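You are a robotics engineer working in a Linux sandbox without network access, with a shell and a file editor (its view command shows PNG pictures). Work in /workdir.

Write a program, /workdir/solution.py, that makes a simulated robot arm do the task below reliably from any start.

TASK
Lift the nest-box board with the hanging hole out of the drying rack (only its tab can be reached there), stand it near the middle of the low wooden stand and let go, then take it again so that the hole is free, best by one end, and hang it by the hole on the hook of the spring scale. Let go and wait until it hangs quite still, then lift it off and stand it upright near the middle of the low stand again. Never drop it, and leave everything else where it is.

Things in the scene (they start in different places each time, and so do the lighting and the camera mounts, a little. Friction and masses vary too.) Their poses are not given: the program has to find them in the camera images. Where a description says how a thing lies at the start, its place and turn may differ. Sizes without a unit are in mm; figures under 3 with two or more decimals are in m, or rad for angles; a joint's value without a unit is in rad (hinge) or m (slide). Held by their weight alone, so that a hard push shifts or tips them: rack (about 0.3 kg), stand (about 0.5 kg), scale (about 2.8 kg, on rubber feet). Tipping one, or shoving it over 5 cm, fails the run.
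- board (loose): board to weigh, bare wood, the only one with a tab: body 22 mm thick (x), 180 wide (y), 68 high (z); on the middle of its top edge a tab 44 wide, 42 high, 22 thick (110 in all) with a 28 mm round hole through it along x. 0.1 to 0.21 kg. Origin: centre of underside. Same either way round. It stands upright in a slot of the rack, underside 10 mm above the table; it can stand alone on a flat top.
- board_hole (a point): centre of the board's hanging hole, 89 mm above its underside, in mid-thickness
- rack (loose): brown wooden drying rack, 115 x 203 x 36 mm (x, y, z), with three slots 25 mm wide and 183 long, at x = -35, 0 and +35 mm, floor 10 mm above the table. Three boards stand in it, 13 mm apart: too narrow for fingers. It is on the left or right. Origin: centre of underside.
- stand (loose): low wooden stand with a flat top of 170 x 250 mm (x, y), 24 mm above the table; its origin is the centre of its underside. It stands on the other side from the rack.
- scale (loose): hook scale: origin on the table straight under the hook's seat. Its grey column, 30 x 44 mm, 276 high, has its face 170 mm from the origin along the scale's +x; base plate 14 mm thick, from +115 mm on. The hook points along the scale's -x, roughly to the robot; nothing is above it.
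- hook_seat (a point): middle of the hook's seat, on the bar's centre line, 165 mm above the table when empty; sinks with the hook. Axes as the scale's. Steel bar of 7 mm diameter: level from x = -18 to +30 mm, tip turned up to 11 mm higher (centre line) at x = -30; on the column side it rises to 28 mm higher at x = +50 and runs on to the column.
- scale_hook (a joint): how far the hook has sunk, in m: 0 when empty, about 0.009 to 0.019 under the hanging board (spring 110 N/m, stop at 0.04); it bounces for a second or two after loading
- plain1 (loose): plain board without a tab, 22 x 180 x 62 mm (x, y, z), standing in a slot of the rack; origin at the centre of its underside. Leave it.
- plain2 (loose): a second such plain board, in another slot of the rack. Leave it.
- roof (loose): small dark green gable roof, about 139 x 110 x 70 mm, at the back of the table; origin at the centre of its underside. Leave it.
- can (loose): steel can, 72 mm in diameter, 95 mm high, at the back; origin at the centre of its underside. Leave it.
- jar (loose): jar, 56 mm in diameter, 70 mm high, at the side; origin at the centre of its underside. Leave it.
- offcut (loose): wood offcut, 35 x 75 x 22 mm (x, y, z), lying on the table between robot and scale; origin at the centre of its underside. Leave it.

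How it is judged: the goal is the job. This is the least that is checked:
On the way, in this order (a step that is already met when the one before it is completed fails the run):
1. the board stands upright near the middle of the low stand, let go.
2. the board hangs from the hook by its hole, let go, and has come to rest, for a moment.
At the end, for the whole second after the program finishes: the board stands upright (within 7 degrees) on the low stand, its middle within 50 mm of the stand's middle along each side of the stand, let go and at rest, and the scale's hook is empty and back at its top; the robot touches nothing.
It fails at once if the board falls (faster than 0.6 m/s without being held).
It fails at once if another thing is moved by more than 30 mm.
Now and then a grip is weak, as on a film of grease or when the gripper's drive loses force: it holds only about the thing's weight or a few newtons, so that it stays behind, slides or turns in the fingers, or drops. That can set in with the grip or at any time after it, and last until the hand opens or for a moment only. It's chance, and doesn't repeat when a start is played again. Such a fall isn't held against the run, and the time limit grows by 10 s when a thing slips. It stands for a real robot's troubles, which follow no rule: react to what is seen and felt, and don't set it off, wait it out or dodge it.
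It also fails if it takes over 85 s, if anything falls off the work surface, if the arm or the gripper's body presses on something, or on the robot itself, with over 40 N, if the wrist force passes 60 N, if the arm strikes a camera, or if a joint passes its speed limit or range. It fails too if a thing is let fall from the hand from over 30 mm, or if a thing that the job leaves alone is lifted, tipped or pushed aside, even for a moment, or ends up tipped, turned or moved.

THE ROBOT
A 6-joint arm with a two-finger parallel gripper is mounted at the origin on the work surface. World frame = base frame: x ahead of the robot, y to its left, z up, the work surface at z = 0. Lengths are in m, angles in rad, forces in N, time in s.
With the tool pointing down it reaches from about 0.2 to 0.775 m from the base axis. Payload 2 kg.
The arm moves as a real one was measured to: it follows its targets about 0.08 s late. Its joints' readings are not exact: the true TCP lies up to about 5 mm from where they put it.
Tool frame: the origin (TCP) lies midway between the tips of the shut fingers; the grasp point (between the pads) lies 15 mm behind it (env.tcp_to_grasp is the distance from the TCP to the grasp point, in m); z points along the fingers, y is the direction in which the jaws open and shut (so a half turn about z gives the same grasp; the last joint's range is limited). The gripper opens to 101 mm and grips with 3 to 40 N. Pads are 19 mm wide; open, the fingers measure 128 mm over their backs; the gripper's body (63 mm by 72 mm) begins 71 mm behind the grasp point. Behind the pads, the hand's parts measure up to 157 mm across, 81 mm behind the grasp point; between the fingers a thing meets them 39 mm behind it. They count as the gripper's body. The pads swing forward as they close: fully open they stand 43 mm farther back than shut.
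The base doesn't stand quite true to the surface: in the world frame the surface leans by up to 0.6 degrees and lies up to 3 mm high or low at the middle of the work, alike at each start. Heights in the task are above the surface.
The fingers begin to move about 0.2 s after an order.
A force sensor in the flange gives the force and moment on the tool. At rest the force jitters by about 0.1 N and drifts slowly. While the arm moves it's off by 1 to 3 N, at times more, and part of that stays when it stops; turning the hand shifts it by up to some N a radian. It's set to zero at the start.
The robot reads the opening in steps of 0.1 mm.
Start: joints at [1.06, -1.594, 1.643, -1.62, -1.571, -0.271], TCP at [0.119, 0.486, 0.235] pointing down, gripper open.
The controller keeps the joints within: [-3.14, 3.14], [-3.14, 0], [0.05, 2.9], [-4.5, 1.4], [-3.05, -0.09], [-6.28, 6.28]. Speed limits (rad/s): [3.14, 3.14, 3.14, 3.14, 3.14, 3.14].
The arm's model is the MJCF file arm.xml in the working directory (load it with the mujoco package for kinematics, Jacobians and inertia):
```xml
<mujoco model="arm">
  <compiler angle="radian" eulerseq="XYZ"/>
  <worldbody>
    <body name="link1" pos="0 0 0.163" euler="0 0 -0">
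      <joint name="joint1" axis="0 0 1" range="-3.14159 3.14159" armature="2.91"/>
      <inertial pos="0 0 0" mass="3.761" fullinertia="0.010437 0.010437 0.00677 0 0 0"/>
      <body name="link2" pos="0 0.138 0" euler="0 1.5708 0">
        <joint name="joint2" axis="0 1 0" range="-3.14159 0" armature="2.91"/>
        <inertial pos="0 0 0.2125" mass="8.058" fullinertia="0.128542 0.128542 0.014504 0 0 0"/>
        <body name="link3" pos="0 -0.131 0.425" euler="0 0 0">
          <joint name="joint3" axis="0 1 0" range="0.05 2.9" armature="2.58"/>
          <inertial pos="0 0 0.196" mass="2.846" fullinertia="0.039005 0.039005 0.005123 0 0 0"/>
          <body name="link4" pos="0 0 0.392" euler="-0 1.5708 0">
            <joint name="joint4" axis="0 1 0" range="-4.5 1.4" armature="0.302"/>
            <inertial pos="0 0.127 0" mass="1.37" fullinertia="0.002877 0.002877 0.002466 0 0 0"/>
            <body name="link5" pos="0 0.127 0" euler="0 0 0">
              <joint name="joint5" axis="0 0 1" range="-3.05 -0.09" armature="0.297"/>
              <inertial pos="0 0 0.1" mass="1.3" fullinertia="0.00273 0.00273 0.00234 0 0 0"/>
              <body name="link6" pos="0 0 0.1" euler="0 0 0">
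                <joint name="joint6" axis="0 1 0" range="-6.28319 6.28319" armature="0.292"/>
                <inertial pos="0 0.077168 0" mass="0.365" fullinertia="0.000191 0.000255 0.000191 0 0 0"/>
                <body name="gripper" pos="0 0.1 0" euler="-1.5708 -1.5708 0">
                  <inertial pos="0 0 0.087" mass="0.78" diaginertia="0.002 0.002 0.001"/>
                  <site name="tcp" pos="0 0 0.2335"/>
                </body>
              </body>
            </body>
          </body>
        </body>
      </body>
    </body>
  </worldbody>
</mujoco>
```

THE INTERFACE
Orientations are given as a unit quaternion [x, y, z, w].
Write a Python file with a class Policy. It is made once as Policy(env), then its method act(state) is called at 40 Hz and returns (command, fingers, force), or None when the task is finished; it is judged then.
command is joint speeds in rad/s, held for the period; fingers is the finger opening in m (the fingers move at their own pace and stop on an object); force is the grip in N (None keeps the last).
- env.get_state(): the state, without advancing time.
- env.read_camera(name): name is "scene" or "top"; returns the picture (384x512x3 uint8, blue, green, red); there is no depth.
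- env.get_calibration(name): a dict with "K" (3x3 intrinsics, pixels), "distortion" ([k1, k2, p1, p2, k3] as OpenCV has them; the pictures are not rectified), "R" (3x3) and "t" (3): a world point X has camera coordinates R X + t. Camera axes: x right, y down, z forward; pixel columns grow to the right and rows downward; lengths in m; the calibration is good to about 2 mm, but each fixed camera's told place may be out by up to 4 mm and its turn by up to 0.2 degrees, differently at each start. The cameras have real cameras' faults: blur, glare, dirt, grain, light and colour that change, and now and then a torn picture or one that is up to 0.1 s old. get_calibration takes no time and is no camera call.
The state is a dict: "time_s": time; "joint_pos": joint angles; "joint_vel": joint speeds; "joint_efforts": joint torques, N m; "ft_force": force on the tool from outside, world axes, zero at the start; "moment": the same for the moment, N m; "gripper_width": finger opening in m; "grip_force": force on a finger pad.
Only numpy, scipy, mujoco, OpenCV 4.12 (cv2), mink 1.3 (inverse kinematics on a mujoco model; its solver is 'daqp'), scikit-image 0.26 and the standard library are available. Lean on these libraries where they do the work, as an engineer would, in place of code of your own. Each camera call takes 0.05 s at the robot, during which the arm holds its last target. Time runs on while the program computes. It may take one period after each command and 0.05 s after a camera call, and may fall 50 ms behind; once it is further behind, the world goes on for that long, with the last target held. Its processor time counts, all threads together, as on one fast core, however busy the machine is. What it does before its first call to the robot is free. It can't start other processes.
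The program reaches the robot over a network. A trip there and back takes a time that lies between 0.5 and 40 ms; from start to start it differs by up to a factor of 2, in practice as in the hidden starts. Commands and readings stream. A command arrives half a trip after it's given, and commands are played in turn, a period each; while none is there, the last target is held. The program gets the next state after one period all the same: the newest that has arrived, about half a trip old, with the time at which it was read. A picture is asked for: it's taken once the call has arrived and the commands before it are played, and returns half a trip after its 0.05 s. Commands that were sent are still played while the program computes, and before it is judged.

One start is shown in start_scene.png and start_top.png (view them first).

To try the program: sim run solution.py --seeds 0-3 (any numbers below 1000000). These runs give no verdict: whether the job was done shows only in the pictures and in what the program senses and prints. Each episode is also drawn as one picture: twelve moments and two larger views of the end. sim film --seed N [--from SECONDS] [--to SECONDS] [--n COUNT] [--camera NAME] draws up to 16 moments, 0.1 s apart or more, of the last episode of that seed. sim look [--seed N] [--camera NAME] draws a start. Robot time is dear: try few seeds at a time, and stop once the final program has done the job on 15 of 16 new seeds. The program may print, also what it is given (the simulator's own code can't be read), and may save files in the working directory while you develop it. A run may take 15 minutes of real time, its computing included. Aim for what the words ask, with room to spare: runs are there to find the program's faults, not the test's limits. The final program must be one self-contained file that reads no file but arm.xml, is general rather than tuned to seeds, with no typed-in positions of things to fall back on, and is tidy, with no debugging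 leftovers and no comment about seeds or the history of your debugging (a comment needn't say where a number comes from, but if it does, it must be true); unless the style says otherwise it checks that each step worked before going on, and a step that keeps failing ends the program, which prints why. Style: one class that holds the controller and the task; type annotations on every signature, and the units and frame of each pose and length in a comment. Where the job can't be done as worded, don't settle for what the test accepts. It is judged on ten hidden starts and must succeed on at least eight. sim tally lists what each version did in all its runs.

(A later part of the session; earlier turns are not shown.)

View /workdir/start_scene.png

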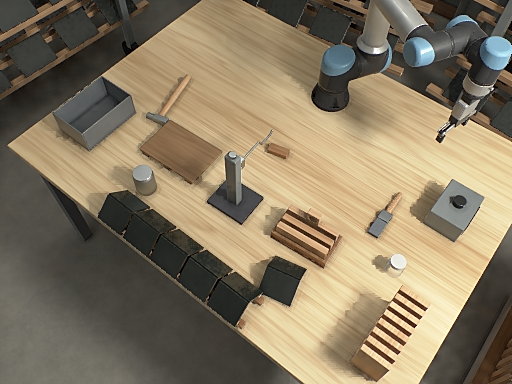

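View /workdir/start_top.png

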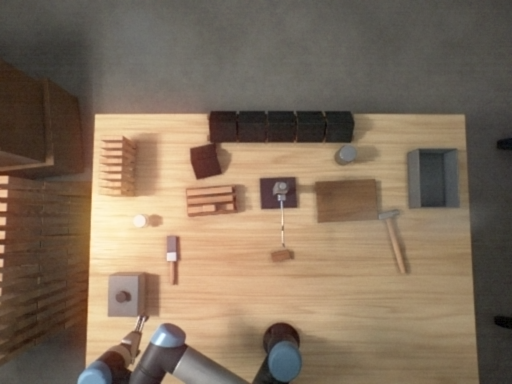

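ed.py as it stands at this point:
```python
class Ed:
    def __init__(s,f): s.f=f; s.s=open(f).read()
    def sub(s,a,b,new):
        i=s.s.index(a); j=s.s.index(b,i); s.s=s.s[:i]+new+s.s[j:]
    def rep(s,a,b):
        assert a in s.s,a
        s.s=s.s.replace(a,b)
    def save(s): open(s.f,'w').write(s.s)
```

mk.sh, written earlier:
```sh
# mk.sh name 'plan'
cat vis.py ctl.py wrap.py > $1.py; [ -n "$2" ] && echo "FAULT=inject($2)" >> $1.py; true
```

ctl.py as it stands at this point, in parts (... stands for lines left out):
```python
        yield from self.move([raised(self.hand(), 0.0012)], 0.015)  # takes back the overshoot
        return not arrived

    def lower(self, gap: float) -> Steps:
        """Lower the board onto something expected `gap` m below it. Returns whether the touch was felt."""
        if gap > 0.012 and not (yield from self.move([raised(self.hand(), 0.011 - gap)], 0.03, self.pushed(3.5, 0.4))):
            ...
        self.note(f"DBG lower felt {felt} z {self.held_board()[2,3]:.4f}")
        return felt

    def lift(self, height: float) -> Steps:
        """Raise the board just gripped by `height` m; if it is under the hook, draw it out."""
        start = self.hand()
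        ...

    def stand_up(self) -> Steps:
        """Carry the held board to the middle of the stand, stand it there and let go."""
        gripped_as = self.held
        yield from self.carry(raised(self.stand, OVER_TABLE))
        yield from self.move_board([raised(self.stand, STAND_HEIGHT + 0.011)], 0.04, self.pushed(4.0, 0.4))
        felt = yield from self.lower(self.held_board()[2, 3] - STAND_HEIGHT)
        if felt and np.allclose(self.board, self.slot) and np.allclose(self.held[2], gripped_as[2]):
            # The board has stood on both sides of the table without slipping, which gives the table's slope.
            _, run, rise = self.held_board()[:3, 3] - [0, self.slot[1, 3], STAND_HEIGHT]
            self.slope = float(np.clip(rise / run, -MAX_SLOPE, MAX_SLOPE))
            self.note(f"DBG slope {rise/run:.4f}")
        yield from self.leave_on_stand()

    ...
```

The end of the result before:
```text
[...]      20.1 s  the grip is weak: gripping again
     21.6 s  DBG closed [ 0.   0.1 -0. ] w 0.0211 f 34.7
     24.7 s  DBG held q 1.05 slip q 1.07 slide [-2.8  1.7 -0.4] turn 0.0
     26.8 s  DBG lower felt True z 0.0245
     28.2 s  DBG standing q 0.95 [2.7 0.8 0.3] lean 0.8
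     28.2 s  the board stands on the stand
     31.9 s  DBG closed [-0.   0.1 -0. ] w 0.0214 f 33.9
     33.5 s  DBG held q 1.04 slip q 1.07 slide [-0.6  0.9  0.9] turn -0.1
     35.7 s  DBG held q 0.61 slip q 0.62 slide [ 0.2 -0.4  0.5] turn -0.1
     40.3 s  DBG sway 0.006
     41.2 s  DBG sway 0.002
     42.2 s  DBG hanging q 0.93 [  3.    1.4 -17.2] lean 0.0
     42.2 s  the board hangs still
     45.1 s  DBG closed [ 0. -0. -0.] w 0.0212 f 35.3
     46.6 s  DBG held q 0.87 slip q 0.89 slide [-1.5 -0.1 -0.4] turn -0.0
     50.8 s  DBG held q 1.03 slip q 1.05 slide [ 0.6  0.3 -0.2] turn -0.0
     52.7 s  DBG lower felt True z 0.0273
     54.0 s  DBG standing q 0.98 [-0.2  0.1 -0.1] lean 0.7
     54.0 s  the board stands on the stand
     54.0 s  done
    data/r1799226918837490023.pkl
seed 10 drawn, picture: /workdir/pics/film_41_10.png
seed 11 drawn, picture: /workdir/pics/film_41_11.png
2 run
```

```bash
cd /workdir; python - <<'E'
from ed import Ed
e=Ed('ctl.py')
e.sub("    def lower(self","    def lift(self",'''    def lower(self, gap: float, doubt: float = 0.011) -> Steps:
        """Lower the board onto something `gap` m below it, give or take `doubt` m. Returns whether it was felt."""
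        if gap > doubt + 0.001:
            if not (yield from self.move([raised(self.hand(), doubt - gap)], 0.03, self.pushed(3.5, 0.4))):
                return True
        # In a weak grip the board slides instead of pushing back, and the move runs to its end.
        return (yield from self.touch_down(min(gap, doubt) + doubt))

''')
e.sub("        gripped_as = self.held","            # The board has stood",'''        gripped_as = self.held
        yield from self.carry(raised(self.stand, OVER_TABLE))
        slipped = not np.allclose(self.held[2], gripped_as[2])
        doubt = 0.017 if slipped else 0.011  # m, in height
        yield from self.move_board([raised(self.stand, STAND_HEIGHT + doubt)], 0.04, self.pushed(4.0, 0.4))
        felt = yield from self.lower(self.held_board()[2, 3] - STAND_HEIGHT, doubt)
        self.note(f"DBG lower felt {felt} z {self.held_board()[2,3]:.4f}")
        if felt and not slipped and np.allclose(self.board, self.slot):
''')
e.save()
e=Ed('vis.py')
e.s='''"""Weigh a nest-box board: out of its rack, onto the stand, onto the scale's hook and back.

Things are found by matching plan-view templates and then fitting their edges in both cameras.
Heights come from touch. The hole is lined up with the hook by seeing both in the same pictures.
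Grip force, wrist load and the cameras watch for slips; a board that has slipped or fallen is
put down, found and taken again.

Lengths are in m, angles in rad, forces in N. A pose is a 4x4 matrix.
"""
'''+e.s
e.save()
E
cat > build.sh <<'E'
cat vis.py ctl.py | grep -v DBG > solution.py; sh mk.sh dev
E
sh build.sh; awk 'length>120{print FILENAME": "FNR": "length}' solution.py; sed -n '245,2000p' solution.py | head -420
```

```bash
cd /workdir; sed -n '665,2000p' solution.py
```

```text
solution.py: 391: 121
solution.py: 611: 122
solution.py: 1175: 126
        quality = float(gain[best].mean() / len(strength))
        x, y, z, roll, pitch, yaw = (total * sigma)[:6]
        pose, shifts = start @ make_pose((x, y, z), yaw, pitch, roll), (total * sigma)[6:].reshape(-1, 2)
    return pose, shifts, quality


CELL = 0.005  # m per pixel of a plan view
SEARCH_CENTRE, SEARCH_CELLS = (0.55, 0.0), 270  # m, world frame; side of the searched square


def plan_view(view: View, image: Array, frame: Array, cells: int) -> Array:
    """The image laid on the x-y plane of `frame` (world pose): rows along x, columns along y."""
    corner = -CELL * (cells - 1) / 2
    to_plane = np.array([[0, CELL, corner], [CELL, 0, corner], [0, 0, 0], [0, 0, 1]])
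    return cv2.warpPerspective(image, view["P"] @ frame @ to_plane, (cells, cells),
                               flags=cv2.INTER_LINEAR | cv2.WARP_INVERSE_MAP, borderMode=cv2.BORDER_REPLICATE)


def make_template(patches: Sequence[tuple[float, float, float, float]]) -> Array:
    """Plan-view template painted from rectangles (x centre, x size, y size in m; value), first at the back."""
    fine = 5
    x, y = ((np.arange(cells * fine) + 0.5 - cells * fine / 2) * CELL / fine
            for cells in (int(size / CELL) | 1 for size in patches[0][1:3]))
    canvas = np.zeros((len(x), len(y)), np.float32)
    for centre, depth, width, value in patches:
        canvas[np.ix_(abs(x - centre) < depth / 2, abs(y) < width / 2)] = value
    return cv2.resize(canvas, None, fx=1 / fine, fy=1 / fine, interpolation=cv2.INTER_AREA)


def search_plan(views: Sequence[View], features: Sequence[Array], template: Array, height: float,
                yaws: Array, count: int) -> list[tuple[float, Array]]:
    """World poses, on the table, of the best matches of a template that lies `height` m above it."""
    pad = [(size // 2, size // 2) for size in template.shape]
    span = (np.arange(SEARCH_CELLS) - (SEARCH_CELLS - 1) / 2) * CELL
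    # A faint chequer puts a floor under the variance, so that bare table can't match well.
    floor = (np.indices((SEARCH_CELLS, SEARCH_CELLS)).sum(axis=0) % 2 * 0.08).astype(np.float32)
    found = []
    for yaw in yaws:
        frame = make_pose((*SEARCH_CENTRE, height), yaw)
        score = sum(cv2.dilate(cv2.matchTemplate(plan_view(view, feature, frame, SEARCH_CELLS) + floor,
                                                 template, cv2.TM_CCOEFF_NORMED), np.ones((2, 2)))
                    for view, feature in zip(views, features))
        score = np.pad(score, pad)
        peaks = np.argwhere((score == cv2.dilate(score, np.ones((11, 11)))) & (score > 0.3))
        places = apply(frame, np.c_[span[peaks] - CELL / 2, np.zeros(len(peaks))])
        found += [(score[tuple(peak)], place[:2], yaw) for peak, place in zip(peaks, places)
                  if place[0] > 0.15 and np.hypot(*place[:2]) < 0.9]
    matches: list[tuple[float, Array]] = []
    for score, place, yaw in sorted(found, key=lambda match: -match[0]):
        if len(matches) < count and all(np.linalg.norm(place - other[:2, 3]) > 0.05 for _, other in matches):
            matches.append((float(score) / len(views), make_pose((*place, 0), yaw)))
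    return matches


ON_TABLE = (0.006, 0.006, 0, 0, 0, 0.05)  # spread of a plan-view match, m and rad
NEARLY = (0.003, 0.003, 0, 0, 0, 0.02)
CAMERA_ERROR = 1.0  # pixels


def locate_fixtures(views: Sequence[View]) -> dict[str, tuple[Array, Array, float]]:
    """fit_shape's result for the scale, the stand, the rack and the board in it."""
    yaws = np.radians(np.arange(-48, 49, 6))
    blue, green, red = zip(*(cv2.split(np.log(view["image"] + 15)) for view in views))

    def best(shape: Shape, matches: list[tuple[float, Array]], offsets: Sequence[float]) -> tuple[Array, Array, float]:
        """The best fit at the matches, each moved by the offsets (m) along its own x."""
        fits = [(score, fit_shape(views, shape, pose @ make_pose((x, 0, 0)), ON_TABLE, CAMERA_ERROR, rounds=2))
                for score, pose in matches for x in offsets]
        if not fits:
            return np.eye(4), np.zeros((len(views), 2)), 0.0
        return max(fits, key=lambda entry: entry[0] * entry[1][2])[1]

    grey_plate = make_template([(0, 0.165, 0.185, 1), (0, 0.130, 0.150, 0)])
    red_top = make_template([(0, 0.210, 0.290, 0), (0, 0.170, 0.250, 1)])
    stripes = make_template([(0, 0.135, 0.220, 1), (0, 0.115, 0.200, 0)] + [(x, THICKNESS, 0.180, 1) for x in SLOTS])
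    scale = best(SCALE, search_plan(views, [r - 0.7 * b for r, b in zip(red, blue)], grey_plate, 0.014, yaws, 5),
                 [-0.180])
    stand = best(STAND, search_plan(views, [r - g for r, g in zip(red, green)], red_top, STAND_HEIGHT, yaws, 1), [0])
    # A match of the stripes may be one slot off.
    rack = best(rack_shape(None), search_plan(views, green, stripes, 0.073, yaws, 3), SLOTS)
    fits = {slot: fit_shape(views, rack_shape(slot), rack[0], NEARLY, CAMERA_ERROR) for slot in SLOTS}
    slot = max(fits, key=lambda x: fits[x][2])
    rack = fits[slot]
    # The scale leans with the table; its pose is kept level, but true at the seat.
    leaning, *rest = fit_shape(views, SCALE, scale[0], (0.003, 0.003, 0, 0.008, 0.008, 0.02), CAMERA_ERROR)
    scale = (make_pose((*apply(leaning, (0, 0, SEAT_HEIGHT))[:2], 0), yaw_of(leaning)), *rest)
    return {"scale": scale, "stand": stand, "rack": rack,
            "board": (rack[0] @ make_pose((slot, 0, SLOT_FLOOR)), *rack[1:])}


def facing_forward(pose: Array) -> Array:
    """The board's world pose, half turned if need be so that its x points ahead (or up, if it lies flat)."""
    x_axis = pose[:3, 0]
    return pose if x_axis[2 if abs(x_axis[2]) > 0.7 else 0] >= 0 else pose @ make_pose(yaw=np.pi)


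def lean_of(pose: Array) -> float:
    """Angle (rad) between the pose's z axis and the world's."""
    return float(np.arccos(np.clip(pose[2, 2], -1, 1)))


def raised(pose: Array, height: float) -> Array:
    """The world pose, `height` m higher."""
    return make_pose((0, 0, height)) @ pose


def turned_about(point: Array, angle: float) -> Array:
    """A turn by `angle` (rad) about the x direction through `point` (m), in the point's frame."""
    return make_pose(point, roll=angle) @ make_pose(-point)


def pad_setback(opening: float) -> float:
    """How far (m) the fingertips stand behind the TCP at an opening (m)."""
    return FINGER_LINK - float(np.sqrt(FINGER_LINK ** 2 - (opening / 2) ** 2))


def new_edges(view: View, earlier: View) -> Array:
    """Strength of the edges that the earlier view lacks, one image for each of eight directions."""
    layers = []
    slopes = [[cv2.Sobel(cv2.GaussianBlur(each["image"], (0, 0), 0.8), cv2.CV_32F, *order, scale=0.125)
               for order in ((1, 0), (0, 1))] for each in (view, earlier)]
    for angle in np.arange(8) * np.pi / 8:
        now, before = (cv2.dilate(np.log1p(np.abs(cv2.addWeighted(du, np.cos(angle), dv, np.sin(angle), 0))
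                                           .max(axis=2) / 3), np.ones((3, 3))) for du, dv in slopes)
        layers.append(np.clip(now - 0.7 * before, 0, 1))
    return np.array(layers)


def search_board(views: Sequence[View], earlier: Sequence[View], places: Array, count: int) -> list[Array]:
    """World poses in which the board, upright or flat over one of `places` (m, world), best explains new edges."""
    maps = [new_edges(view, before) for view, before in zip(views, earlier)]
    upright, flat = np.eye(4), make_pose((0.045, 0, THICKNESS / 2), pitch=-np.pi / 2)
    poses = []
    for rest, turn in ((upright, 180), (flat, 360)):
        found = []
        for yaw in np.radians(np.arange(0, turn, 7.5)):
            local, score = make_pose(yaw=yaw) @ rest, np.zeros(len(places), np.float32)
            pose = make_pose(places.mean(axis=0)) @ local
            for view, edges in zip(views, maps):
                seen = ~hidden(BOARD["pieces"].mean(axis=1), apply(np.linalg.inv(pose), view["eye"]), BOARD["solids"])
                pieces = BOARD["pieces"][seen][::2]
                du, dv = np.diff(project(view, apply(pose, pieces)), axis=1)[:, 0].T
                layer = np.rint(np.arctan2(du, -dv) * 8 / np.pi).astype(int) % 8
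                points = (apply(local, pieces.mean(axis=1)) @ view["P"][:, :3].T).astype(np.float32)
                origins = (places @ view["P"][:, :3].T + view["P"][:, 3]).astype(np.float32)
                u, v, w = (origins[:, None, axis] + points[:, axis] for axis in range(3))
                index = (layer * edges.shape[1] + (v / w + 0.5).astype(int)) * edges.shape[2] + (u / w + 0.5).astype(int)
                score += edges.take(index, mode="clip").mean(axis=1)
            found.append((score.max(), make_pose(places[score.argmax()]) @ local))
        poses += [pose for _, pose in sorted(found, key=lambda match: -match[0])[:count]]
    return poses


def sway(view: View, pose: Array, pictures: Sequence[Array]) -> float:
    """How far (pixels) the board at a world pose moves about in a series of pictures."""
    outline = project(view, apply(pose, BOARD["pieces"].reshape(-1, 3)))
    mask = cv2.fillConvexPoly(np.zeros(pictures[0].shape[:2], np.uint8), cv2.convexHull(np.int32(outline.round())), 1)
    v, u = np.nonzero(cv2.dilate(mask, np.ones((3, 3))))
    greys = np.array([cv2.GaussianBlur(np.float32(cv2.cvtColor(picture, cv2.COLOR_BGR2GRAY)), (0, 0), 0.7)
                      for picture in pictures])
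    usual = greys.mean(axis=0)
    dv, du = (slope[v, u] for slope in np.gradient(usual))
    turn = (dv * (u - u.mean()) - du * (v - v.mean())) / np.hypot(u.std(), v.std())
    # Each picture is the usual one, shifted and turned a little, in a slightly different light.
    causes = np.c_[du, dv, turn, usual[v, u], np.ones(len(u))]
    motion = np.linalg.lstsq(causes, (greys[:, v, u] - usual[v, u]).T, rcond=None)[0][:3]
    return float(np.percentile(np.linalg.norm(motion - np.median(motion, axis=1, keepdims=True), axis=0), 75))


PERIOD = 0.025  # s
# TCP poses in the board's frame (m): fingers down, jaws across its thickness.
DOWN = make_pose(yaw=np.pi / 2, roll=np.pi)
BY_TAB = make_pose((0, 0.006, 0.077)) @ DOWN
BY_END = make_pose((0, -0.065, 0.030)) @ DOWN  # the right end: both cameras then see the tab
BY_OTHER_END = make_pose((0, 0.065, 0.030)) @ DOWN
# For a board that lies flat, its x up: across its body by either shoulder, or across its tab at 45 degrees.
BY_SHOULDER = [make_pose((-0.022, y, BODY_HEIGHT / 2), pitch=-np.pi / 2) @ make_pose(yaw=np.pi / 2)
               for y in (-0.068, 0.068)]
BY_TAB_SIDES = make_pose((-0.005, 0, 0.079), pitch=-0.75 * np.pi)
# Fingers, knuckles, body and wrist as boxes that hide things (m, tool frame).
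HAND = np.array([box((-0.012, 0.012), (-0.030, 0.030), (-0.05, 0.0)),
                 box((-0.020, 0.020), (-0.050, 0.050), (-0.09, -0.05)),
                 box((-0.035, 0.035), (-0.040, 0.040), (-0.24, -0.09)),
                 box((-0.043, 0.043), (-0.043, 0.043), (-0.39, -0.24))])
OPEN, OPEN_FOR_TAB, OPEN_FOR_BODY = 0.058, 0.070, 0.090  # m
FINGER_LINK = 0.0512  # m: the radius that draws fully open pads back by 43 mm
LIGHT_GRIP, FIRM_GRIP = 5.0, 40.0  # N
PAD_LEVER = 0.215  # m from the force sensor to the pads
HAND_MOMENT, BOARD_MOMENT = 0.183, 0.04  # mass times distance from the sensor, kg m, measured
TRAVEL_HEIGHT = 0.310  # m, of the TCP in the world: above everything on the table
OVER_RACK, OVER_TABLE = 0.100, 0.050  # m, of the carried board's underside in the world
PASSAGE = -0.115  # m, scale's x: where the hand passes in front of the hook
# Way of the hole's centre over the hook's turned-up tip: (x, z) in m from the empty seat, scale's axes.
BEFORE_HOOK, AT_TIP, ON_TIP = (-0.065, 0.009), (-0.051, 0.009), (-0.034, 0.007)
PAST_TIP, OVER_SEAT = (-0.019, 0.004), (0.003, -0.002)
HANGING = BAR_RADIUS - HOLE_RADIUS - 0.014  # the same z for a hanging board of middling weight
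SEEN, SEEN_CLEARLY, SEEN_PLAINLY = 0.35, 0.60, 0.70  # edge strengths per piece at which a fit is believed
MAX_SLOPE = 0.0105  # of the table, m per m
MAX_SETBACKS = 5


class Policy:
    """Weighs the board: rack, stand, hook, stand. The job is a generator of commands.

    Poses are 4x4 matrices in m. World poses are as the cameras see them, with heights above the table.
    A step that goes wrong raises RuntimeError; the board is then put down, found and taken anew.
    """

    def __init__(self, env: Any) -> None:
        cv2.setNumThreads(1)
        self.env = env
        self.model = mujoco.MjModel.from_xml_path("arm.xml")
        self.config = mink.Configuration(self.model)  # the joint targets sent so far
        self.reach = mink.FrameTask("tcp", "site", position_cost=1.0, orientation_cost=0.3)
        self.limits = [mink.ConfigurationLimit(self.model),
                       mink.VelocityLimit(self.model, {f"joint{n}": 2.4 for n in range(1, 7)})]
        self.states: list[dict[str, Any]] = []
        self.moments: list[Array] = []  # N m, tool axes, smoothed, less the hand's weight and inertia
        self.inertial = np.zeros(3)  # N m, tool axes: the share last taken out for those
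        self.opening, self.grip = OPEN, LIGHT_GRIP  # m, N
        self.offset = np.zeros(3)  # m, world: where the cameras put the TCP minus where the joints do
        self.slope = 0.0  # rise of the table along the base's y, m per m
        self.shifts = np.zeros((len(CAMERAS), 2))  # pixels that make the cameras agree on the hook
        self.first_views: list[View] = []
        self.scale = self.stand = self.rack = self.slot = self.board = np.eye(4)  # m, world
        self.slot_x = 0.0  # m, rack frame: the slot that the board came from
        self.held: Array | None = None  # the board's pose in the tool frame (m), while gripped
        self.unloaded = 0.0  # N, world z: the force reading just before the last grip
        self.seen_at = 0  # the period in which the held board was last seen
        self.righting = False  # whether a fallen board is being stood up
        self.place = "rack"  # where the board was last at rest: rack, stand, hook or loose
        self.stood = self.weighed = False
        self.steps = self.job()

    def act(self, state: dict[str, Any]) -> Command | None:
        """One control period."""
        if not self.states:
            self.config.update(state["joint_pos"])
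        self.states.append(state)
        self.feel()
        return next(self.steps, None)

    def note(self, text: str) -> None:
        """Print a line with the time."""
        print(f"{self.states[-1]['time_s']:5.1f} s  {text}")

    # ------------------------------------------------------------------ feeling

    def feel(self) -> None:
        """Record the recent mean moment (N m, tool axes) without the hand's weight and inertia."""
        recent = self.states[-5:]
        jacobian = np.zeros((3, 6))
        mujoco.mj_jacSite(self.model, self.config.data, jacobian, None, self.model.site("tcp").id)
        span = max(recent[-1]["time_s"] - recent[0]["time_s"], PERIOD)
        acceleration = jacobian @ (recent[-1]["joint_vel"] - recent[0]["joint_vel"]) / span + [0, 0, 9.81]
        axes = self.hand()[:3, :3]
        own = HAND_MOMENT + BOARD_MOMENT * (self.held is not None)
        self.inertial = own * axes.T @ np.cross(axes[:, 2], acceleration)
        self.moments.append(axes.T @ self.mean("moment", 5) + self.inertial)

    def mean(self, key: str, count: int) -> Array:
        """Mean of a reading over the last `count` periods."""
        return np.mean([state[key] for state in self.states[-count:]], axis=0)

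    def pushed(self, force: float, moment: float) -> Callable[[], bool]:
        """A test of whether the load has since changed by `force` (N) or `moment` (N m)."""
        force_now, moment_now = self.mean("ft_force", 6), self.moments[-1]
        return lambda: bool(np.linalg.norm(self.mean("ft_force", 2) - force_now) > force
                            or np.linalg.norm(self.moments[-1] - moment_now) > moment)

    def in_fingers(self) -> bool:
        """Whether something keeps the closed fingers apart."""
        return self.held is not None and self.states[-1]["gripper_width"] > THICKNESS - 0.005

    def held_by_end(self) -> bool:
        """Whether the board is held off its middle, so that its weight twists the pads."""
        return self.held is not None and abs(self.pads()[1]) > TAB_HALF_WIDTH

    def gripped(self) -> bool:
        """Whether the pads press hard enough for the way the board is held."""
        return self.in_fingers() and self.mean("grip_force", 2) > (16.0 if self.held_by_end() else 6.0)

    def slipping(self) -> Callable[[], bool]:
        """A test, for carrying, of whether the grip has failed or the board has swung or hit something."""
        since, bumped = len(self.moments), self.pushed(9.0, 0.6)

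        def test() -> bool:
            usual = np.median(self.moments[max(since - 1, len(self.moments) - 30):], axis=0)
            swung = abs(self.moments[-1][1] - usual[1]) > 0.05 + 0.1 * abs(self.inertial[1])
            return (swung and self.held_by_end()) or bumped() or not self.gripped()

        return test

    # ------------------------------------------------------------------ moving

    def hand(self) -> Array:
        """World pose (m) of the TCP's present target."""
        pose = make_pose(self.offset) @ self.config.get_transform_frame_to_world("tcp", "site").as_matrix()
        return raised(pose, -self.slope * pose[1, 3])

    def command(self, pose: Array) -> Command:
        """The command that takes the TCP to a nearby world pose (m) in one period."""
        self.reach.set_target(mink.SE3.from_matrix(make_pose(-self.offset) @ raised(pose, self.slope * pose[1, 3])))
        speeds = mink.solve_ik(self.config, [self.reach], PERIOD, "daqp", damping=1e-5, limits=self.limits)
        self.config.integrate_inplace(speeds, PERIOD)
        return speeds, self.opening, self.grip

    def wait(self, seconds: float) -> Steps:
        """Hold still."""
        for _ in range(round(seconds / PERIOD)):
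            yield np.zeros(6), self.opening, self.grip

    def move(self, goals: Sequence[Array], speed: float, stop: Callable[[], bool] | None = None) -> Steps:
        """Take the TCP through world poses (m) at `speed` (m/s), rounding the corners.

        Brakes as soon as `stop` holds. Returns whether it went all the way.
        """
        poses = np.array([self.hand(), *goals])
        turns = Rotation.from_matrix(poses[:, :3, :3])
        quaternions = turns.as_quat()
        quaternions[1:] *= np.cumprod(np.copysign(1, (quaternions[1:] * quaternions[:-1]).sum(axis=1)))[:, None]
        knots = np.c_[poses[:, :3, 3], quaternions]
        lengths = np.maximum(np.linalg.norm(np.diff(poses[:, :3, 3], axis=0), axis=1),
                             0.3 * (turns[1:] * turns[:-1].inv()).magnitude())
        ticks = np.r_[0, np.cumsum(lengths + 1e-6)] / speed / PERIOD
        window = np.hanning(int((0.15 + 1.3 * speed) / PERIOD) + 2)[1:-1]
        clock = np.arange(-len(window) + 1, ticks[-1] + len(window))
        path = np.array([np.convolve(np.interp(clock, ticks, column), window / window.sum(), "valid")
                         for column in knots.T])
        last = path.shape[1] - 1
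        at, rate, braking = 0.0, 1.0, False
        while at < last:
            braking = braking or (stop is not None and stop())
            rate -= braking * 1.5 * PERIOD / speed
            if rate <= 0:
                break
            at += rate
            point = [np.interp(at, np.arange(last + 1), column) for column in path]
            pose = make_pose(point[:3])
            pose[:3, :3] = Rotation.from_quat(point[3:]).as_matrix()
            yield self.command(pose)
            for _ in range(10):  # a joint at its speed limit may catch up
                if np.abs(self.hand() - pose).max() < 0.005:
                    break
                yield self.command(pose)
            else:
                raise RuntimeError("the arm can't reach there")
        return not braking

    def move_board(self, goals: Sequence[Array], speed: float, stop: Callable[[], bool] | None = None) -> Steps:
        """Like move, for world poses (m) of the held board."""
        return (yield from self.move([goal @ np.linalg.inv(self.held) for goal in goals], speed, stop))

    def held_board(self) -> Array:
        """World pose (m) of the board in the hand."""
        return self.hand() @ self.held

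    def travel(self, goal: Array) -> Steps:
        """Take the empty hand to a world pose (m): straight if it is near, else over everything."""
        here = self.hand()
        room = self.hook_distance(here) + self.hook_distance(goal) - 0.09  # m it can go without nearing the hook
        far = np.linalg.norm((goal - here)[:2, 3]) > np.clip(room, 0.02, 0.20)
        turning = Rotation.from_matrix(here[:3, :3].T @ goal[:3, :3]).magnitude() > 0.5
        height = TRAVEL_HEIGHT if far else max(here[2, 3], goal[2, 3]) + 0.05 * turning
        way = [raised(pose, height - pose[2, 3]) for pose in (here, goal)]
        if abs(yaw_of(goal @ DOWN) - yaw_of(here @ DOWN)) > 2.5:  # turn through straight ahead: it unwinds the wrist
            way.insert(1, make_pose((way[0] + way[1])[:3, 3] / 2, (yaw_of(goal @ DOWN) + yaw_of(here @ DOWN)) / 2) @ DOWN)
        if not (yield from self.move([*way, goal], 0.5 if far else 0.35 if turning else 0.2, self.pushed(15.0, 2.0))):
            raise RuntimeError("the hand ran into something")

    def on_hook(self, x: float, z: float) -> Array:
        """World pose of the upright board with its hole at (x, 0, z) m from the empty seat, scale's axes."""
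        return self.scale @ make_pose((x, 0, SEAT_HEIGHT + z - HOLE_HEIGHT))

    def hook_distance(self, pose: Array) -> float:
        """Distance (m), seen from above, of a world pose from the line of the hook and its column."""
        x, y, _ = apply(np.linalg.inv(self.scale), pose[:3, 3])
        return float(np.hypot(x - np.clip(x, -0.033, 0.2), y))

    def in_front(self, pose: Array) -> Array:
        """The world pose (m) drawn back along the hook, if need be, to where the hand passes its tip."""
        along = apply(np.linalg.inv(self.scale), pose[:3, 3])[0]
        return make_pose(self.scale[:3, 0] * min(PASSAGE - along, 0.0)) @ pose

    def rack_gap(self, pose: Array) -> float:
        """Room (m), seen from above, between the rack and the upright board at a world pose."""
        local = np.linalg.inv(self.rack) @ pose
        return float((abs(local[:2, 3]) - abs(local[:2, :2]) @ [THICKNESS / 2, HALF_WIDTH] - [0.0575, 0.1015]).max())

    def route(self, goal: Array) -> list[Array]:
        """World poses (m) that carry the board to `goal` round the hook's tip, low except by the rack."""
        start = self.held_board()
        ends = apply(np.linalg.inv(self.scale), [start[:3, 3], goal[:3, 3]])
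        corners = [ends[0]]
        if ends[0, 1] * ends[1, 1] < 0 or abs(ends[:, 1]).min() < 0.16:
            corners += [(min(x, PASSAGE), np.clip(y, -0.16, 0.16), z) for x, y, z in ends]
        corners = apply(self.scale, [*corners, ends[1]])
        reached = np.r_[0, np.cumsum(np.linalg.norm(np.diff(corners[:, :2], axis=0), axis=1) + 1e-6)]
        poses = []
        for distance in np.linspace(0, reached[-1], int(reached[-1] / 0.015) + 2):
            x, y = (np.interp(distance, reached, corners[:, axis]) for axis in (0, 1))
            pose = make_pose((x, y, 0), np.interp(distance, [0, reached[-1]], [yaw_of(start), yaw_of(goal)]))
            poses.append(raised(pose, max(np.interp(self.rack_gap(pose), [0.03, 0.08], [OVER_RACK, OVER_TABLE]),
                                          start[2, 3] - 0.3 * distance,
                                          goal[2, 3] - 0.3 * (reached[-1] - distance))))
        return [*poses, goal]

    # ------------------------------------------------------------------ seeing

    def look(self, count: int = 3) -> list[View]:
        """A view from each camera, of `count` pictures each. The arm should be at rest."""
        return [shifted(make_view(self.env.get_calibration(name), [self.env.read_camera(name) for _ in range(count)]),
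                        shift) for name, shift in zip(CAMERAS, self.shifts)]

    def fit_board(self, views: Sequence[View], guesses: Sequence[Array], spread: Sequence[float],
                  rounds: int = 3) -> tuple[Array, float]:
        """The board's best world pose (m) within about `spread` (m, rad) of a guess, and its edge strength."""
        blockers = [(self.hand(), HAND), (self.scale, SCALE["solids"]),
                    (self.rack, rack_shape(self.slot_x, filled=False)["solids"])]
        pose, _, quality = max((fit_shape(views, BOARD, guess, spread, 0.0, blockers, rounds) for guess in guesses),
```

```text
                               key=lambda fit: fit[2])
        return pose, quality

    def survey(self) -> None:
        """Find the rack, the board, the stand and the scale."""
        for _ in range(3):
            views = self.look(5)
            found = locate_fixtures(views)
            unseen = [name for name, (_, _, quality) in found.items() if quality < (0.8 if name == "scale" else SEEN)]
            if not unseen:
                break
        else:
            raise RuntimeError(f"can't find the {' or the '.join(unseen)}")
        self.scale, self.stand, self.rack, self.slot = (found[name][0] for name in ("scale", "stand", "rack", "board"))
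        self.board, self.shifts = self.slot, found["scale"][1]
        self.slot_x = min(SLOTS, key=lambda x: abs(x - (np.linalg.inv(self.rack) @ self.slot)[0, 3]))
        self.first_views = [shifted(view, shift) for view, shift in zip(views, self.shifts)]

    def pads(self) -> Array:
        """The grasp point (m) in the held board's frame."""
        return apply(np.linalg.inv(self.held), (0, 0, -self.env.tcp_to_grasp))

    def see_held(self) -> Steps:
        """Measure where the held board is. Returns how far it has slipped: turn (rad) and slide (m).

        The cameras are poor at height, so that is corrected only after a slip.
        """
        yield from self.wait(0.2)
        expected, pads = self.held_board(), self.pads()
        slips = [expected @ turned_about(pads, angle) for angle in np.radians([-8, 8, -18, 18, -30, -42, -54])]
        slips += [raised(guess, -0.015) for guess in [expected, *slips[:5]]]
        for _ in range(2):
            if not self.in_fingers():
                raise RuntimeError("the board has left the fingers")
            views = self.look()
            firm, quality = self.fit_board(views, [expected], (0.004, 0.005, 0.001, 0.004, 0.003, 0.005))
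            slipped, slip_quality = self.fit_board(views, slips, (0.002, 0.005, 0.005, 0.05, 0.003, 0.005), 2)
            yield from self.wait(0.15)
            if max(quality, slip_quality) > SEEN and self.in_fingers():
                break
        else:
            raise RuntimeError("can't see the board in the hand")
        self.seen_at = len(self.states)
        has_slipped = slip_quality > 1.25 * quality
        moved = np.linalg.inv(expected) @ (slipped if has_slipped else firm)
        across, *slide = apply(moved, pads) - pads
        turn = float(np.arctan2(moved[2, 1], moved[1, 1]))
        if not has_slipped:
            turn = slide[1] = 0.0
        # The jaws fix the board across its thickness, so what is off that way is the arm's error.
        self.offset = self.offset + expected[:3, 0] * [1, 1, 0] * across
        self.held = self.held @ make_pose((0, *slide)) @ turned_about(pads, turn)
        return (abs(turn), float(np.hypot(*slide))) if has_slipped else (0.0, 0.0)

    def support_height(self, points: Array) -> Array:
        """Height (m) of the stand, the rack's boards or the table under world points (m)."""
        over = [(abs(apply(np.linalg.inv(pose), points)[..., :2]) < half_size).all(axis=-1)
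                for pose, half_size in ((self.stand, [0.085, 0.125]), (self.rack, [0.0575, 0.1015]))]
        return STAND_HEIGHT * over[0] + RACK_HEIGHT * over[1]

    def clearance(self) -> float:
        """Least height (m) of the held board's underside above what is under it."""
        underside = apply(self.held_board(), np.linspace((0, -HALF_WIDTH, 0), (0, HALF_WIDTH, 0), 7))
        return float((underside[:, 2] - self.support_height(underside)).min())

    def name_place(self) -> None:
        """Set self.place from the pose of the board at rest."""
        on_stand = apply(np.linalg.inv(self.stand), self.board[:3, 3]) - [0, 0, STAND_HEIGHT]
        from_seat = apply(np.linalg.inv(self.scale) @ self.board, (0, 0, HOLE_HEIGHT)) - [0, 0, SEAT_HEIGHT]
        if lean_of(self.board) < 0.07 and (abs(on_stand) < [0.03, 0.03, 0.012]).all():
            self.place = "stand"
        elif (abs(from_seat - [0.005, 0, -0.025]) < [0.04, 0.015, 0.025]).all():
            self.place = "hook"
        else:
            self.place = "rack" if np.linalg.norm((self.board - self.slot)[:3, 3]) < 0.015 else "loose"

    def see_standing(self) -> Steps:
        """Check that the board stands upright where it was let go. Returns whether it does."""
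        yield from self.wait(0.1)
        height = float(self.support_height(self.board[:3, 3]))
        expected = make_pose((*self.board[:2, 3], height), yaw_of(facing_forward(self.board)))
        pose, quality = self.fit_board(self.look(), [expected], (0.005, 0.006, 0.002, 0.02, 0.01, 0.03))
        if quality < SEEN_CLEARLY or lean_of(pose) > 0.05:
            return False
        moved = np.linalg.norm((pose - expected)[:2, 3]) > 0.005
        self.board = make_pose((*pose[:2, 3], height), yaw_of(pose)) if moved else expected
        self.name_place()
        return True

    def see_hanging(self) -> Steps:
        """Check that the board hangs on the hook, and measure how far the hook has sunk."""
        yield from self.wait(0.1)
        # It stays where it was put along the bar, so the oblique camera alone gives its height.
        along = apply(np.linalg.inv(self.scale), self.board[:3, 3])[0]
        pose, quality = self.fit_board(self.look()[:1], [self.on_hook(along, HANGING)],
                                       (0.0004, 0.003, 0.005, 0.02, 0.005, 0.02))
        self.board = make_pose(pose[:3, 3], yaw_of(pose))
        self.name_place()
        if quality < SEEN or self.place != "hook":
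            raise RuntimeError("the board isn't seen hanging on the hook")

    def find_board(self) -> Steps:
        """Look for the board all round where it was last; if it isn't plain to see, with the hand out of the way."""
        yield from self.wait(0.1)
        # The other boards in the rack look too much like it for a hasty look.
        pose, quality = self.search(self.look()) if self.rack_gap(self.board) > 0.03 else (self.board, 0.0)
        if quality < SEEN_PLAINLY:
            x, y, _ = self.board[:3, 3]
            aside = make_pose(yaw=np.arctan2(y, x) - 0.45) @ make_pose((max(0.32, np.hypot(x, y) - 0.1), 0, 0))
            yield from self.travel(make_pose((*aside[:2, 3], TRAVEL_HEIGHT)) @ DOWN)
            yield from self.wait(0.15)
            pose, quality = self.search(self.look())
        if quality < SEEN:
            raise RuntimeError("can't find the board")
        self.board = pose
        self.name_place()
        self.note(f"found the board ({self.place})")
        yield from self.wait(0.1)

    def search(self, views: Sequence[View]) -> tuple[Array, float]:
        """The likeliest world pose (m) of the board at rest near where it was last, and its edge strength."""
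        by_slot = np.linalg.norm((self.board - self.slot)[:2, 3]) < 0.06
        if by_slot:
            filled, empty = (fit_shape(views, rack_shape(self.slot_x, each), self.rack, NEARLY, CAMERA_ERROR)[2]
                             for each in (True, False))
            if filled > 0.9 * empty:
                return self.slot, filled
        last = self.board[:3, 3]
        span = np.arange(-0.18, 0.181, 0.0075)
        places = np.array([(last[0] + x, last[1] + y, 0) for x in span for y in span if np.hypot(x, y) < 0.181])
        places[:, 2] = self.support_height(places)
        guesses = search_board(views, self.first_views, places, 4)
        guesses += [self.board] + [self.on_hook(x, HANGING) for x in (-0.01, 0.01)]
        if by_slot:  # with one end on the rack's end wall
            guesses += [self.slot @ make_pose((0, side * y, 0.013), roll=side * 0.145)
                        for side in (-1, 1) for y in (0.005, 0.02)]
        pose, quality = self.fit_board(views, guesses, (0.006, 0.006, 0.004, 0.06, 0.06, 0.08))
        pose = facing_forward(pose)
        support = float(self.support_height(pose[:3, 3]))
        if lean_of(pose) < 0.07 and abs(pose[2, 3] - support) < 0.012:
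            pose, _ = self.fit_board(views, [make_pose((*pose[:2, 3], support), yaw_of(pose))], NEARLY)
        elif abs(pose[2, 0]) < 0.1:  # so slight a lean across its thickness is only noise
            pose = make_pose(pose[:3, 3], yaw_of(pose), roll=np.arcsin(pose[2, 1]))
        return pose, quality

    # ------------------------------------------------------------------ handling

    def close(self) -> Steps:
        """Close lightly, give way until the jaws are centred on the board, then grip firmly."""
        pose, unloaded = self.hand(), self.mean("moment", 5)
        self.opening, self.grip = 0.0, LIGHT_GRIP
        touching = centred = firm = 0  # periods
        for period in range(120):
            side_force = -(self.mean("moment", 2) - unloaded) @ pose[:3, 0] / PAD_LEVER  # N, along the jaws
            touching += self.states[-1]["grip_force"] > 1.0
            centred = centred + 1 if touching and abs(side_force) < 0.4 else 0
            if self.grip > LIGHT_GRIP or centred >= 5 or touching > 32 or period > 64:
                self.grip = min(self.grip + 3.5, FIRM_GRIP)
            firm += self.grip == FIRM_GRIP
            if firm > 4:
                return
            gain = 0.004 if self.grip == LIGHT_GRIP else 0.0007  # m/s per N
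            give = gain * np.sign(side_force) * max(abs(side_force) - 0.15, 0)
            pose = pose @ make_pose((0, np.clip(give, -0.012, 0.012) * PERIOD, 0))
            yield self.command(pose)

    def approach(self, goal: Array, opening: float) -> Steps:
        """Bring the fingers, `opening` m apart, to a world pose (m) along their own axis."""
        self.opening = opening
        yield from self.travel(goal @ make_pose((0, 0, -0.055)))
        if not (yield from self.move([goal], 0.09, self.pushed(6.0, 0.6))):
            raise RuntimeError("the fingers met something on the way down")
        yield from self.wait(0.2)

    def seize(self, grasp: Array, width: float) -> Steps:
        """Grip the board where it is `width` m across; `grasp` is the TCP's pose (m) in the board's frame."""
        opening, self.unloaded = self.opening, self.mean("ft_force", 5)[2]
        for _ in range(3):
            yield from self.close()
            if abs(self.states[-1]["gripper_width"] - width) > 0.005:
                raise RuntimeError("the fingers missed the board")
            if self.mean("grip_force", 2) > FIRM_GRIP / 2:
                self.held = np.linalg.inv(grasp)
                return
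            self.note("the grip is weak: gripping again")
            yield from self.open(opening)
        raise RuntimeError("no firm grip on the board")

    def take(self, grasp: Array) -> Steps:
        """Grip the upright board across its thickness; `grasp` is the TCP's pose (m) in the board's frame."""
        yield from self.approach(self.board @ grasp, OPEN)
        yield from self.seize(grasp, THICKNESS)

    def open(self, opening: float) -> Steps:
        """Open the fingers to `opening` m."""
        if self.held is not None:
            self.board, self.held = self.held_board(), None
        self.opening, self.grip = opening, LIGHT_GRIP
        for _ in range(60):
            yield from self.wait(PERIOD)
            if self.states[-1]["gripper_width"] > opening - 0.004:
                return
        raise RuntimeError("the fingers don't open")

    def withdraw(self) -> Steps:
        """Let go and draw the fingers back clear of the board."""
        yield from self.open(float(np.clip(self.states[-1]["gripper_width"] + 0.022, OPEN, OPEN_FOR_BODY)))
        if self.hand()[2, 3] < TRAVEL_HEIGHT - 0.06:
            yield from self.move([self.hand() @ make_pose((0, 0, -0.06))], 0.15)

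    def touch_down(self, depth: float, speed: float = 0.011) -> Steps:
        """Creep down by at most `depth` m, at `speed` m/s. Returns whether something was met."""
        yield from self.wait(0.2)
        free = self.mean("ft_force", 5)[2]
        arrived = yield from self.move([raised(self.hand(), -depth)], speed,
                                       lambda: self.mean("ft_force", 2)[2] > free + 3.5)
        yield from self.move([raised(self.hand(), 0.0012)], 0.015)  # takes back the overshoot
        return not arrived

    def lower(self, gap: float, doubt: float = 0.011) -> Steps:
        """Lower the board onto something `gap` m below it, give or take `doubt` m. Returns whether it was felt."""
        if gap > doubt + 0.001:
            if not (yield from self.move([raised(self.hand(), doubt - gap)], 0.03, self.pushed(3.5, 0.4))):
                return True
        # In a weak grip the board slides instead of pushing back, and the move runs to its end.
        return (yield from self.touch_down(min(gap, doubt) + doubt))

    def lift(self, height: float) -> Steps:
        """Raise the board just gripped by `height` m; if it is under the hook, draw it out."""
        start = self.hand()

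        def stays() -> bool:
            hardly_up = self.hand()[2, 3] < start[2, 3] + 0.015
            snagged = self.mean("ft_force", 3)[2] < self.unloaded - 7.0
            return snagged or not (self.gripped() if hardly_up else self.in_fingers())

        if not (yield from self.move([raised(start, height)], 0.09, stays)):
            raise RuntimeError("the board didn't come along")
        if self.place == "loose" and self.hook_distance(self.held_board()) < 0.10:
            yield from self.move_board([self.in_front(self.held_board())], 0.12, self.pushed(7.0, 0.8))
        yield from self.wait(0.15)

    def carry(self, goal: Array) -> Steps:
        """Carry the board to a world pose (m); look at it there, and whenever it may have slipped."""
        for _ in range(5):
            arrived = yield from self.move_board(self.route(goal), 0.28, self.slipping())
            slipped = any((yield from self.see_held()))
            askew = lean_of(self.held @ DOWN) > 0.3
            if not self.gripped() or askew or (slipped and self.clearance() < 0.008):
                raise RuntimeError("the board slipped in the fingers")
            if arrived:
                return
        raise RuntimeError("the board won't sit still in the fingers")

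    def leave_on_stand(self) -> Steps:
        """Let go of the board on the stand, and check that it stands there."""
        yield from self.withdraw()
        if not (yield from self.see_standing()) or self.place != "stand":
            raise RuntimeError("the board isn't seen standing on the stand")
        self.note("the board stands on the stand")

    def stand_up(self) -> Steps:
        """Carry the held board to the middle of the stand, stand it there and let go."""
        gripped_as = self.held
        yield from self.carry(raised(self.stand, OVER_TABLE))
        slipped = not np.allclose(self.held[2], gripped_as[2])
        doubt = 0.017 if slipped else 0.011  # m, in height
        yield from self.move_board([raised(self.stand, STAND_HEIGHT + doubt)], 0.04, self.pushed(4.0, 0.4))
< truncated lines 269-279 >
...(pose) > 0.050 + 0.04 * abs(pose[:3, 1] @ self.scale[:3, 1])

    def fetch(self) -> Steps:
        """Take the upright board to the stand: by its tab, or by an end if the hook is over the tab."""
        grasps = [grasp for grasp in (BY_TAB, BY_END, BY_OTHER_END) if self.reachable(grasp)]
        if not grasps:
            raise RuntimeError("the hook is in the way")
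        yield from self.take(grasps[0])
        in_rack = self.support_height(self.board[:3, 3]) >= RACK_HEIGHT
        yield from self.lift(max(OVER_RACK * in_rack - self.board[2, 3], 0.028))
        yield from self.stand_up()

    def check_at_hook(self) -> Steps:
        """Look at the board by the hook, where it must not have slipped."""
        turn, slide = yield from self.see_held()
        if not self.gripped() or turn > 0.06 or slide > 0.008:
            raise RuntimeError("the board slipped in the fingers")

    def align(self, x: float, z: float) -> Steps:
        """Bring the held board's hole to (x, 0, z) m from the seat, scale's axes, and confirm it by eye."""
        goal = self.on_hook(x, z)
        for _ in range(4):
            close = np.linalg.norm((self.held_board() - goal)[:3, 3]) < 0.003 and lean_of(self.held_board()) < 0.03
            if not (yield from self.move_board([goal], 0.04, self.pushed(5.0, 0.5))):
                raise RuntimeError("the board caught on the hook")
            if close:
                return
            yield from self.check_at_hook()
        raise RuntimeError("the hole won't line up with the hook")

    def slide_along_hook(self, way: Sequence[tuple[float, float]], speed: float) -> Steps:
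        """Move the hole through points (x, z) m from the seat at `speed` (m/s). Returns False if blocked."""
        direction = np.sign(way[-1][0] - way[0][0])
        yield from self.wait(0.15)
        for _ in range(3):
            here = apply(np.linalg.inv(self.scale), self.held_board()[:3, 3])[0]
            ahead = [point for point in way[:-1] if (point[0] - here) * direction > 0] + [way[-1]]
            slipped, blocked = self.slipping(), self.pushed(5.0, 0.3)
            if (yield from self.move_board([self.on_hook(*point) for point in ahead], speed,
                                           lambda: slipped() or blocked())):
                return True
            if blocked():
                break
            yield from self.check_at_hook()
        return False

    def hang(self) -> Steps:
        """Take the board by its end, thread it on the hook and let go."""
        yield from self.take(BY_END)
        yield from self.lift(0.026)
        if any((yield from self.see_held())):
            raise RuntimeError("the board sagged in the fingers")
        yield from self.carry(self.on_hook(*BEFORE_HOOK))
        for _ in range(2):
            yield from self.align(*BEFORE_HOOK)
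            if (yield from self.slide_along_hook([AT_TIP, ON_TIP, PAST_TIP, OVER_SEAT], 0.035)):
                break
            self.note("the hook's tip missed the hole: backing off")
            yield from self.move_board([self.on_hook(*BEFORE_HOOK)], 0.04, self.pushed(8.0, 1.5))
            yield from self.check_at_hook()
        else:
            raise RuntimeError("can't thread the board on the hook")
        yield from self.rest_on_hook()
        self.place = "hook"

    def rest_on_hook(self) -> Steps:
        """With the hook through its hole, lower the board until the spring carries it, and let go."""
        yield from self.move_board([self.on_hook(OVER_SEAT[0], HANGING)], 0.04, self.pushed(6.0, 0.8))
        yield from self.wait(0.1)
        yield from self.withdraw()

    def wait_until_still(self) -> Steps:
        """Watch the hanging board until it has been still for two spells in a row."""
        calibration, still = self.env.get_calibration("scene"), 0
        for spell in range(14):
            pictures = [self.env.read_camera("scene") for _ in range(12)]
            motion = sway(shifted(make_view(calibration, pictures[:1]), self.shifts[0]), self.board, pictures)
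            still = still + 1 if motion < 0.08 + 0.01 * spell else 0  # pixels; widens, for very grainy pictures
            yield from self.wait(0.1)
            if still == 2:
                return
        raise RuntimeError("the board keeps swinging")

    def unhook(self) -> Steps:
        """Take the hanging board by its end, lift it off the hook and stand it on the stand."""
        yield from self.take(BY_END)
        yield from self.align(*OVER_SEAT)
        if not (yield from self.slide_along_hook([PAST_TIP, ON_TIP, AT_TIP, BEFORE_HOOK], 0.05)):
            raise RuntimeError("the board caught on the hook")
        yield from self.stand_up()

    # ------------------------------------------------------------------ recovering

    def recover(self) -> Steps:
        """After a setback, put the board down if it is still held, and find out where it is."""
        where = (yield from self.put_down()) if self.in_fingers() else "lost"
        self.righting = False
        yield from self.withdraw()
        if where == "hook":
            yield from self.see_hanging()
        elif where == "lost" or not (yield from self.see_standing()):
            yield from self.find_board()
            if self.place == "hook":
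                yield from self.see_hanging()

    def put_down(self) -> Steps:
        """Rest the held board on the nearest safe support. Returns "hook", "ground" or "lost"."""
        if self.righting:
            yield from self.move([raised(self.hand(), -self.hand()[2, 3])], 0.03, self.pushed(4.0, 0.5))
            return "lost"
        if len(self.states) > self.seen_at + 1:
            with contextlib.suppress(RuntimeError):
                yield from self.see_held()
        if self.in_fingers() and (yield from self.reseat()):
            return "hook"
        board = self.held_board()
        if np.linalg.norm((board - self.slot)[:3, 3]) < 0.024:  # still guided by its slot
            yield from self.lower(board[2, 3] - SLOT_FLOOR)
            return "lost"
        if self.in_fingers() and lean_of(board) < 0.3 and self.clearance() > 0.008:
            # The stand is the safest place; with a weak grip go only until the rack is left behind.
            way = self.route(raised(self.stand, OVER_TABLE))
            if not self.gripped():
                way = way[:1 + next(n for n, pose in enumerate(way) if self.rack_gap(pose) > 0.03 or pose is way[-1])]
            if len(way) > 1:
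                yield from self.move_board(way, 0.2, lambda: not self.in_fingers())
                with contextlib.suppress(RuntimeError):
                    yield from self.see_held()
        if not self.in_fingers():
            return "lost"
        yield from self.level()
        yield from self.lower(self.clearance())
        return "ground"

    def reseat(self) -> Steps:
        """If the hook is in the held board's hole, rest the board on it; else back off. Returns whether it hangs."""
        board = self.held_board()
        x, y, z = apply(np.linalg.inv(self.scale) @ board, (0, 0, HOLE_HEIGHT)) - [0, 0, SEAT_HEIGHT]
        if not (-0.052 < x < 0.04 and abs(y) < 0.05 and board[2, 3] > 0.02):
            return False
        if x > -0.038 and abs(y) < 0.02 and z > -0.04:
            askew, self.grip = self.held, 2 * LIGHT_GRIP  # lightly, so that it turns level in the fingers
            self.held = self.held @ turned_about(self.pads(), -np.arcsin(board[2, 1]))
            if (yield from self.move_board([self.on_hook(OVER_SEAT[0], min(z, 0.0))], 0.04, self.pushed(6.0, 0.8))):
                yield from self.rest_on_hook()
                return True
            self.held, self.grip = askew, FIRM_GRIP
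        along = apply(np.linalg.inv(self.scale), self.held_board()[:3, 3])[0]
        yield from self.move([make_pose(self.scale[:3, 0] * (BEFORE_HOOK[0] - along)) @ self.hand()], 0.04,
                             self.pushed(6.0, 1.0))
        yield from self.see_held()
        return False

    def level(self) -> Steps:
        """Ground the low corner of a board that hangs askew, and let it pivot level about that corner."""
        board = self.held_board()
        roll = float(np.arcsin(board[2, 1]))
        if abs(roll) < 0.05:
            return
        corner = np.array([0, -np.sign(roll) * HALF_WIDTH, 0])  # m, board frame
        yield from self.move([raised(self.hand(), -max(self.clearance(), 0.0))], 0.05, self.pushed(3.0, 0.25))
        self.grip = LIGHT_GRIP
        yield from self.wait(0.2)
        board, hand, pads = self.held_board(), self.hand(), self.pads()
        arc = [apply(board @ turned_about(corner, -roll * share), pads) for share in np.linspace(0.2, 0.95, 5)]
        yield from self.move([make_pose(point - apply(board, pads)) @ hand for point in arc], 0.05,
                             self.pushed(4.0, 1.0))
        self.held = self.held @ turned_about(pads, -roll)

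    def right(self) -> Steps:
        """Stand up a board that lies flat: lay it on the stand, take its tab from the side and turn it."""
        self.righting = True
        # With the tab towards the robot and a little outwards, the leaning hand stays clear of base and scale.
        middle = make_pose((*self.stand[:2, 3], STAND_HEIGHT), -0.4 * np.sign(self.stand[1, 3]))
        yield from self.lay_flat(middle @ make_pose((0.07, 0, THICKNESS / 2), pitch=-np.pi / 2))
        yield from self.approach(self.board @ BY_TAB_SIDES, OPEN_FOR_TAB)
        yield from self.seize(BY_TAB_SIDES, 2 * TAB_HALF_WIDTH)

        # At 45 degrees, half a turn about the fingers' axis swaps the board's up and sideways.
        above = raised(self.hand(), 0.145)
        sense = np.sign((above @ make_pose(yaw=np.pi / 2))[0, 1])  # the one that unwinds the wrist
        upright = middle @ make_pose(yaw=np.pi)
        yield from self.move([above], 0.25, lambda: not self.in_fingers())
        yield from self.move([above @ make_pose(yaw=sense * angle) for angle in np.linspace(0, np.pi, 5)]
                             + [raised(upright, 0.035) @ BY_TAB_SIDES], 0.5, lambda: not self.in_fingers())
        yield from self.see_righted()
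        yield from self.move_board([raised(upright, 0.009)], 0.05, self.pushed(4.0, 0.5))
        if not (yield from self.touch_down(0.025)):
            raise RuntimeError("the board didn't meet the stand")
        self.righting = False
        yield from self.leave_on_stand()

    def lay_flat(self, goal: Array) -> Steps:
        """Take the flat board by a shoulder and lay it at a world pose (m)."""
        grasps = [grasp for grasp in BY_SHOULDER if self.reachable(grasp)]
        if not grasps:
            raise RuntimeError("the hook is in the way")
        grasp = max(grasps, key=lambda each: min(self.hook_distance(self.board @ each), 0.15))
        shoulder = self.board @ grasp
        ground = float(self.support_height(shoulder[:3, 3]))
        shoulder = make_pose((*shoulder[:2, 3], ground - pad_setback(OPEN_FOR_BODY)), yaw_of(shoulder @ DOWN)) @ DOWN

        # The fingertips must work just above the ground, so they feel for it, which also corrects the arm's height.
        yield from self.approach(raised(shoulder, 0.009), OPEN_FOR_BODY)
        if not (yield from self.touch_down(0.018, 0.008)):
            raise RuntimeError("the fingers found no ground")
        self.offset[2] += np.clip((shoulder - self.hand())[2, 3], -0.006, 0.006)
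        swing = pad_setback(OPEN_FOR_BODY) - pad_setback(BODY_HEIGHT)
        yield from self.move([raised(self.hand(), swing + 0.002)], 0.06)
        yield from self.wait(0.2)
        yield from self.seize(grasp, BODY_HEIGHT)

        # Turn it in front of the hook, above the rack, the way that unwinds the wrist.
        start, end = (raised(pose, RACK_HEIGHT + 0.01 - pose[2, 3]) for pose in (self.hand(), goal @ grasp))
        first, last = self.in_front(start)[:3, 3], self.in_front(end)[:3, 3]
        way = [make_pose(place, yaw) @ DOWN for place, yaw
               in zip(np.linspace(first, last, 5), np.linspace(yaw_of(start @ DOWN), yaw_of(end @ DOWN), 5))]
        yield from self.move([start], 0.2, lambda: not self.in_fingers())
        if not (yield from self.move([*way, end], 0.45, lambda: not self.in_fingers())):
            raise RuntimeError("the board has left the fingers")
        yield from self.move_board([raised(goal, 0.009)], 0.1, self.pushed(5.0, 0.8))
        if not (yield from self.touch_down(0.02)):
            raise RuntimeError("the board didn't meet the stand")
        yield from self.withdraw()
        self.board = goal

    def see_righted(self) -> Steps:
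        """Measure how the board, held across its tab, has turned in the fingers."""
        yield from self.wait(0.2)
        if not self.in_fingers():
            raise RuntimeError("the board has left the fingers")
        pads = self.pads()
        guesses = [self.held_board() @ make_pose(pads, pitch=angle) @ make_pose(-pads) for angle in (0, -0.2, 0.2, -0.4, 0.4)]
        pose, quality = self.fit_board(self.look(), guesses, (0.004, 0.004, 0.002, 0.01, 0.06, 0.01))
        if quality < SEEN:
            raise RuntimeError("can't see the board in the hand")
        if lean_of(pose) > 0.08:
            self.held = np.linalg.inv(self.hand()) @ pose
        yield from self.wait(0.15)

    # ------------------------------------------------------------------ the job

    def job(self) -> Steps:
        """Do whichever step the board's place calls for, until it has been weighed and stands on the stand."""
        try:
            self.survey()
        except RuntimeError as error:
            self.note(f"giving up: {error}")
            return
        yield from self.wait(0.1)
        setbacks, astray = 0, False
        while astray or not (self.weighed and self.place == "stand"):
            self.stood = self.stood or (self.place == "stand" and not astray)
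            try:
                if astray:
                    yield from self.recover()
                    astray = False
                elif self.place == "hook":
                    if not self.weighed:
                        yield from self.wait_until_still()
                        yield from self.see_hanging()
                        self.weighed = True
                        self.note("the board hangs still")
                    yield from self.unhook()
                elif lean_of(self.board) > 0.8:
                    yield from self.right()
                elif self.stood and not self.weighed and lean_of(self.board) < 0.07 and self.reachable(BY_END):
                    yield from self.hang()
                else:
                    yield from self.fetch()
            except RuntimeError as error:
                setbacks, astray = setbacks + 1, True
                if setbacks > MAX_SETBACKS:
                    self.note(f"giving up after {setbacks} setbacks: {error}")
                    return
                self.note(f"setback: {error}")
        self.note("done")
```

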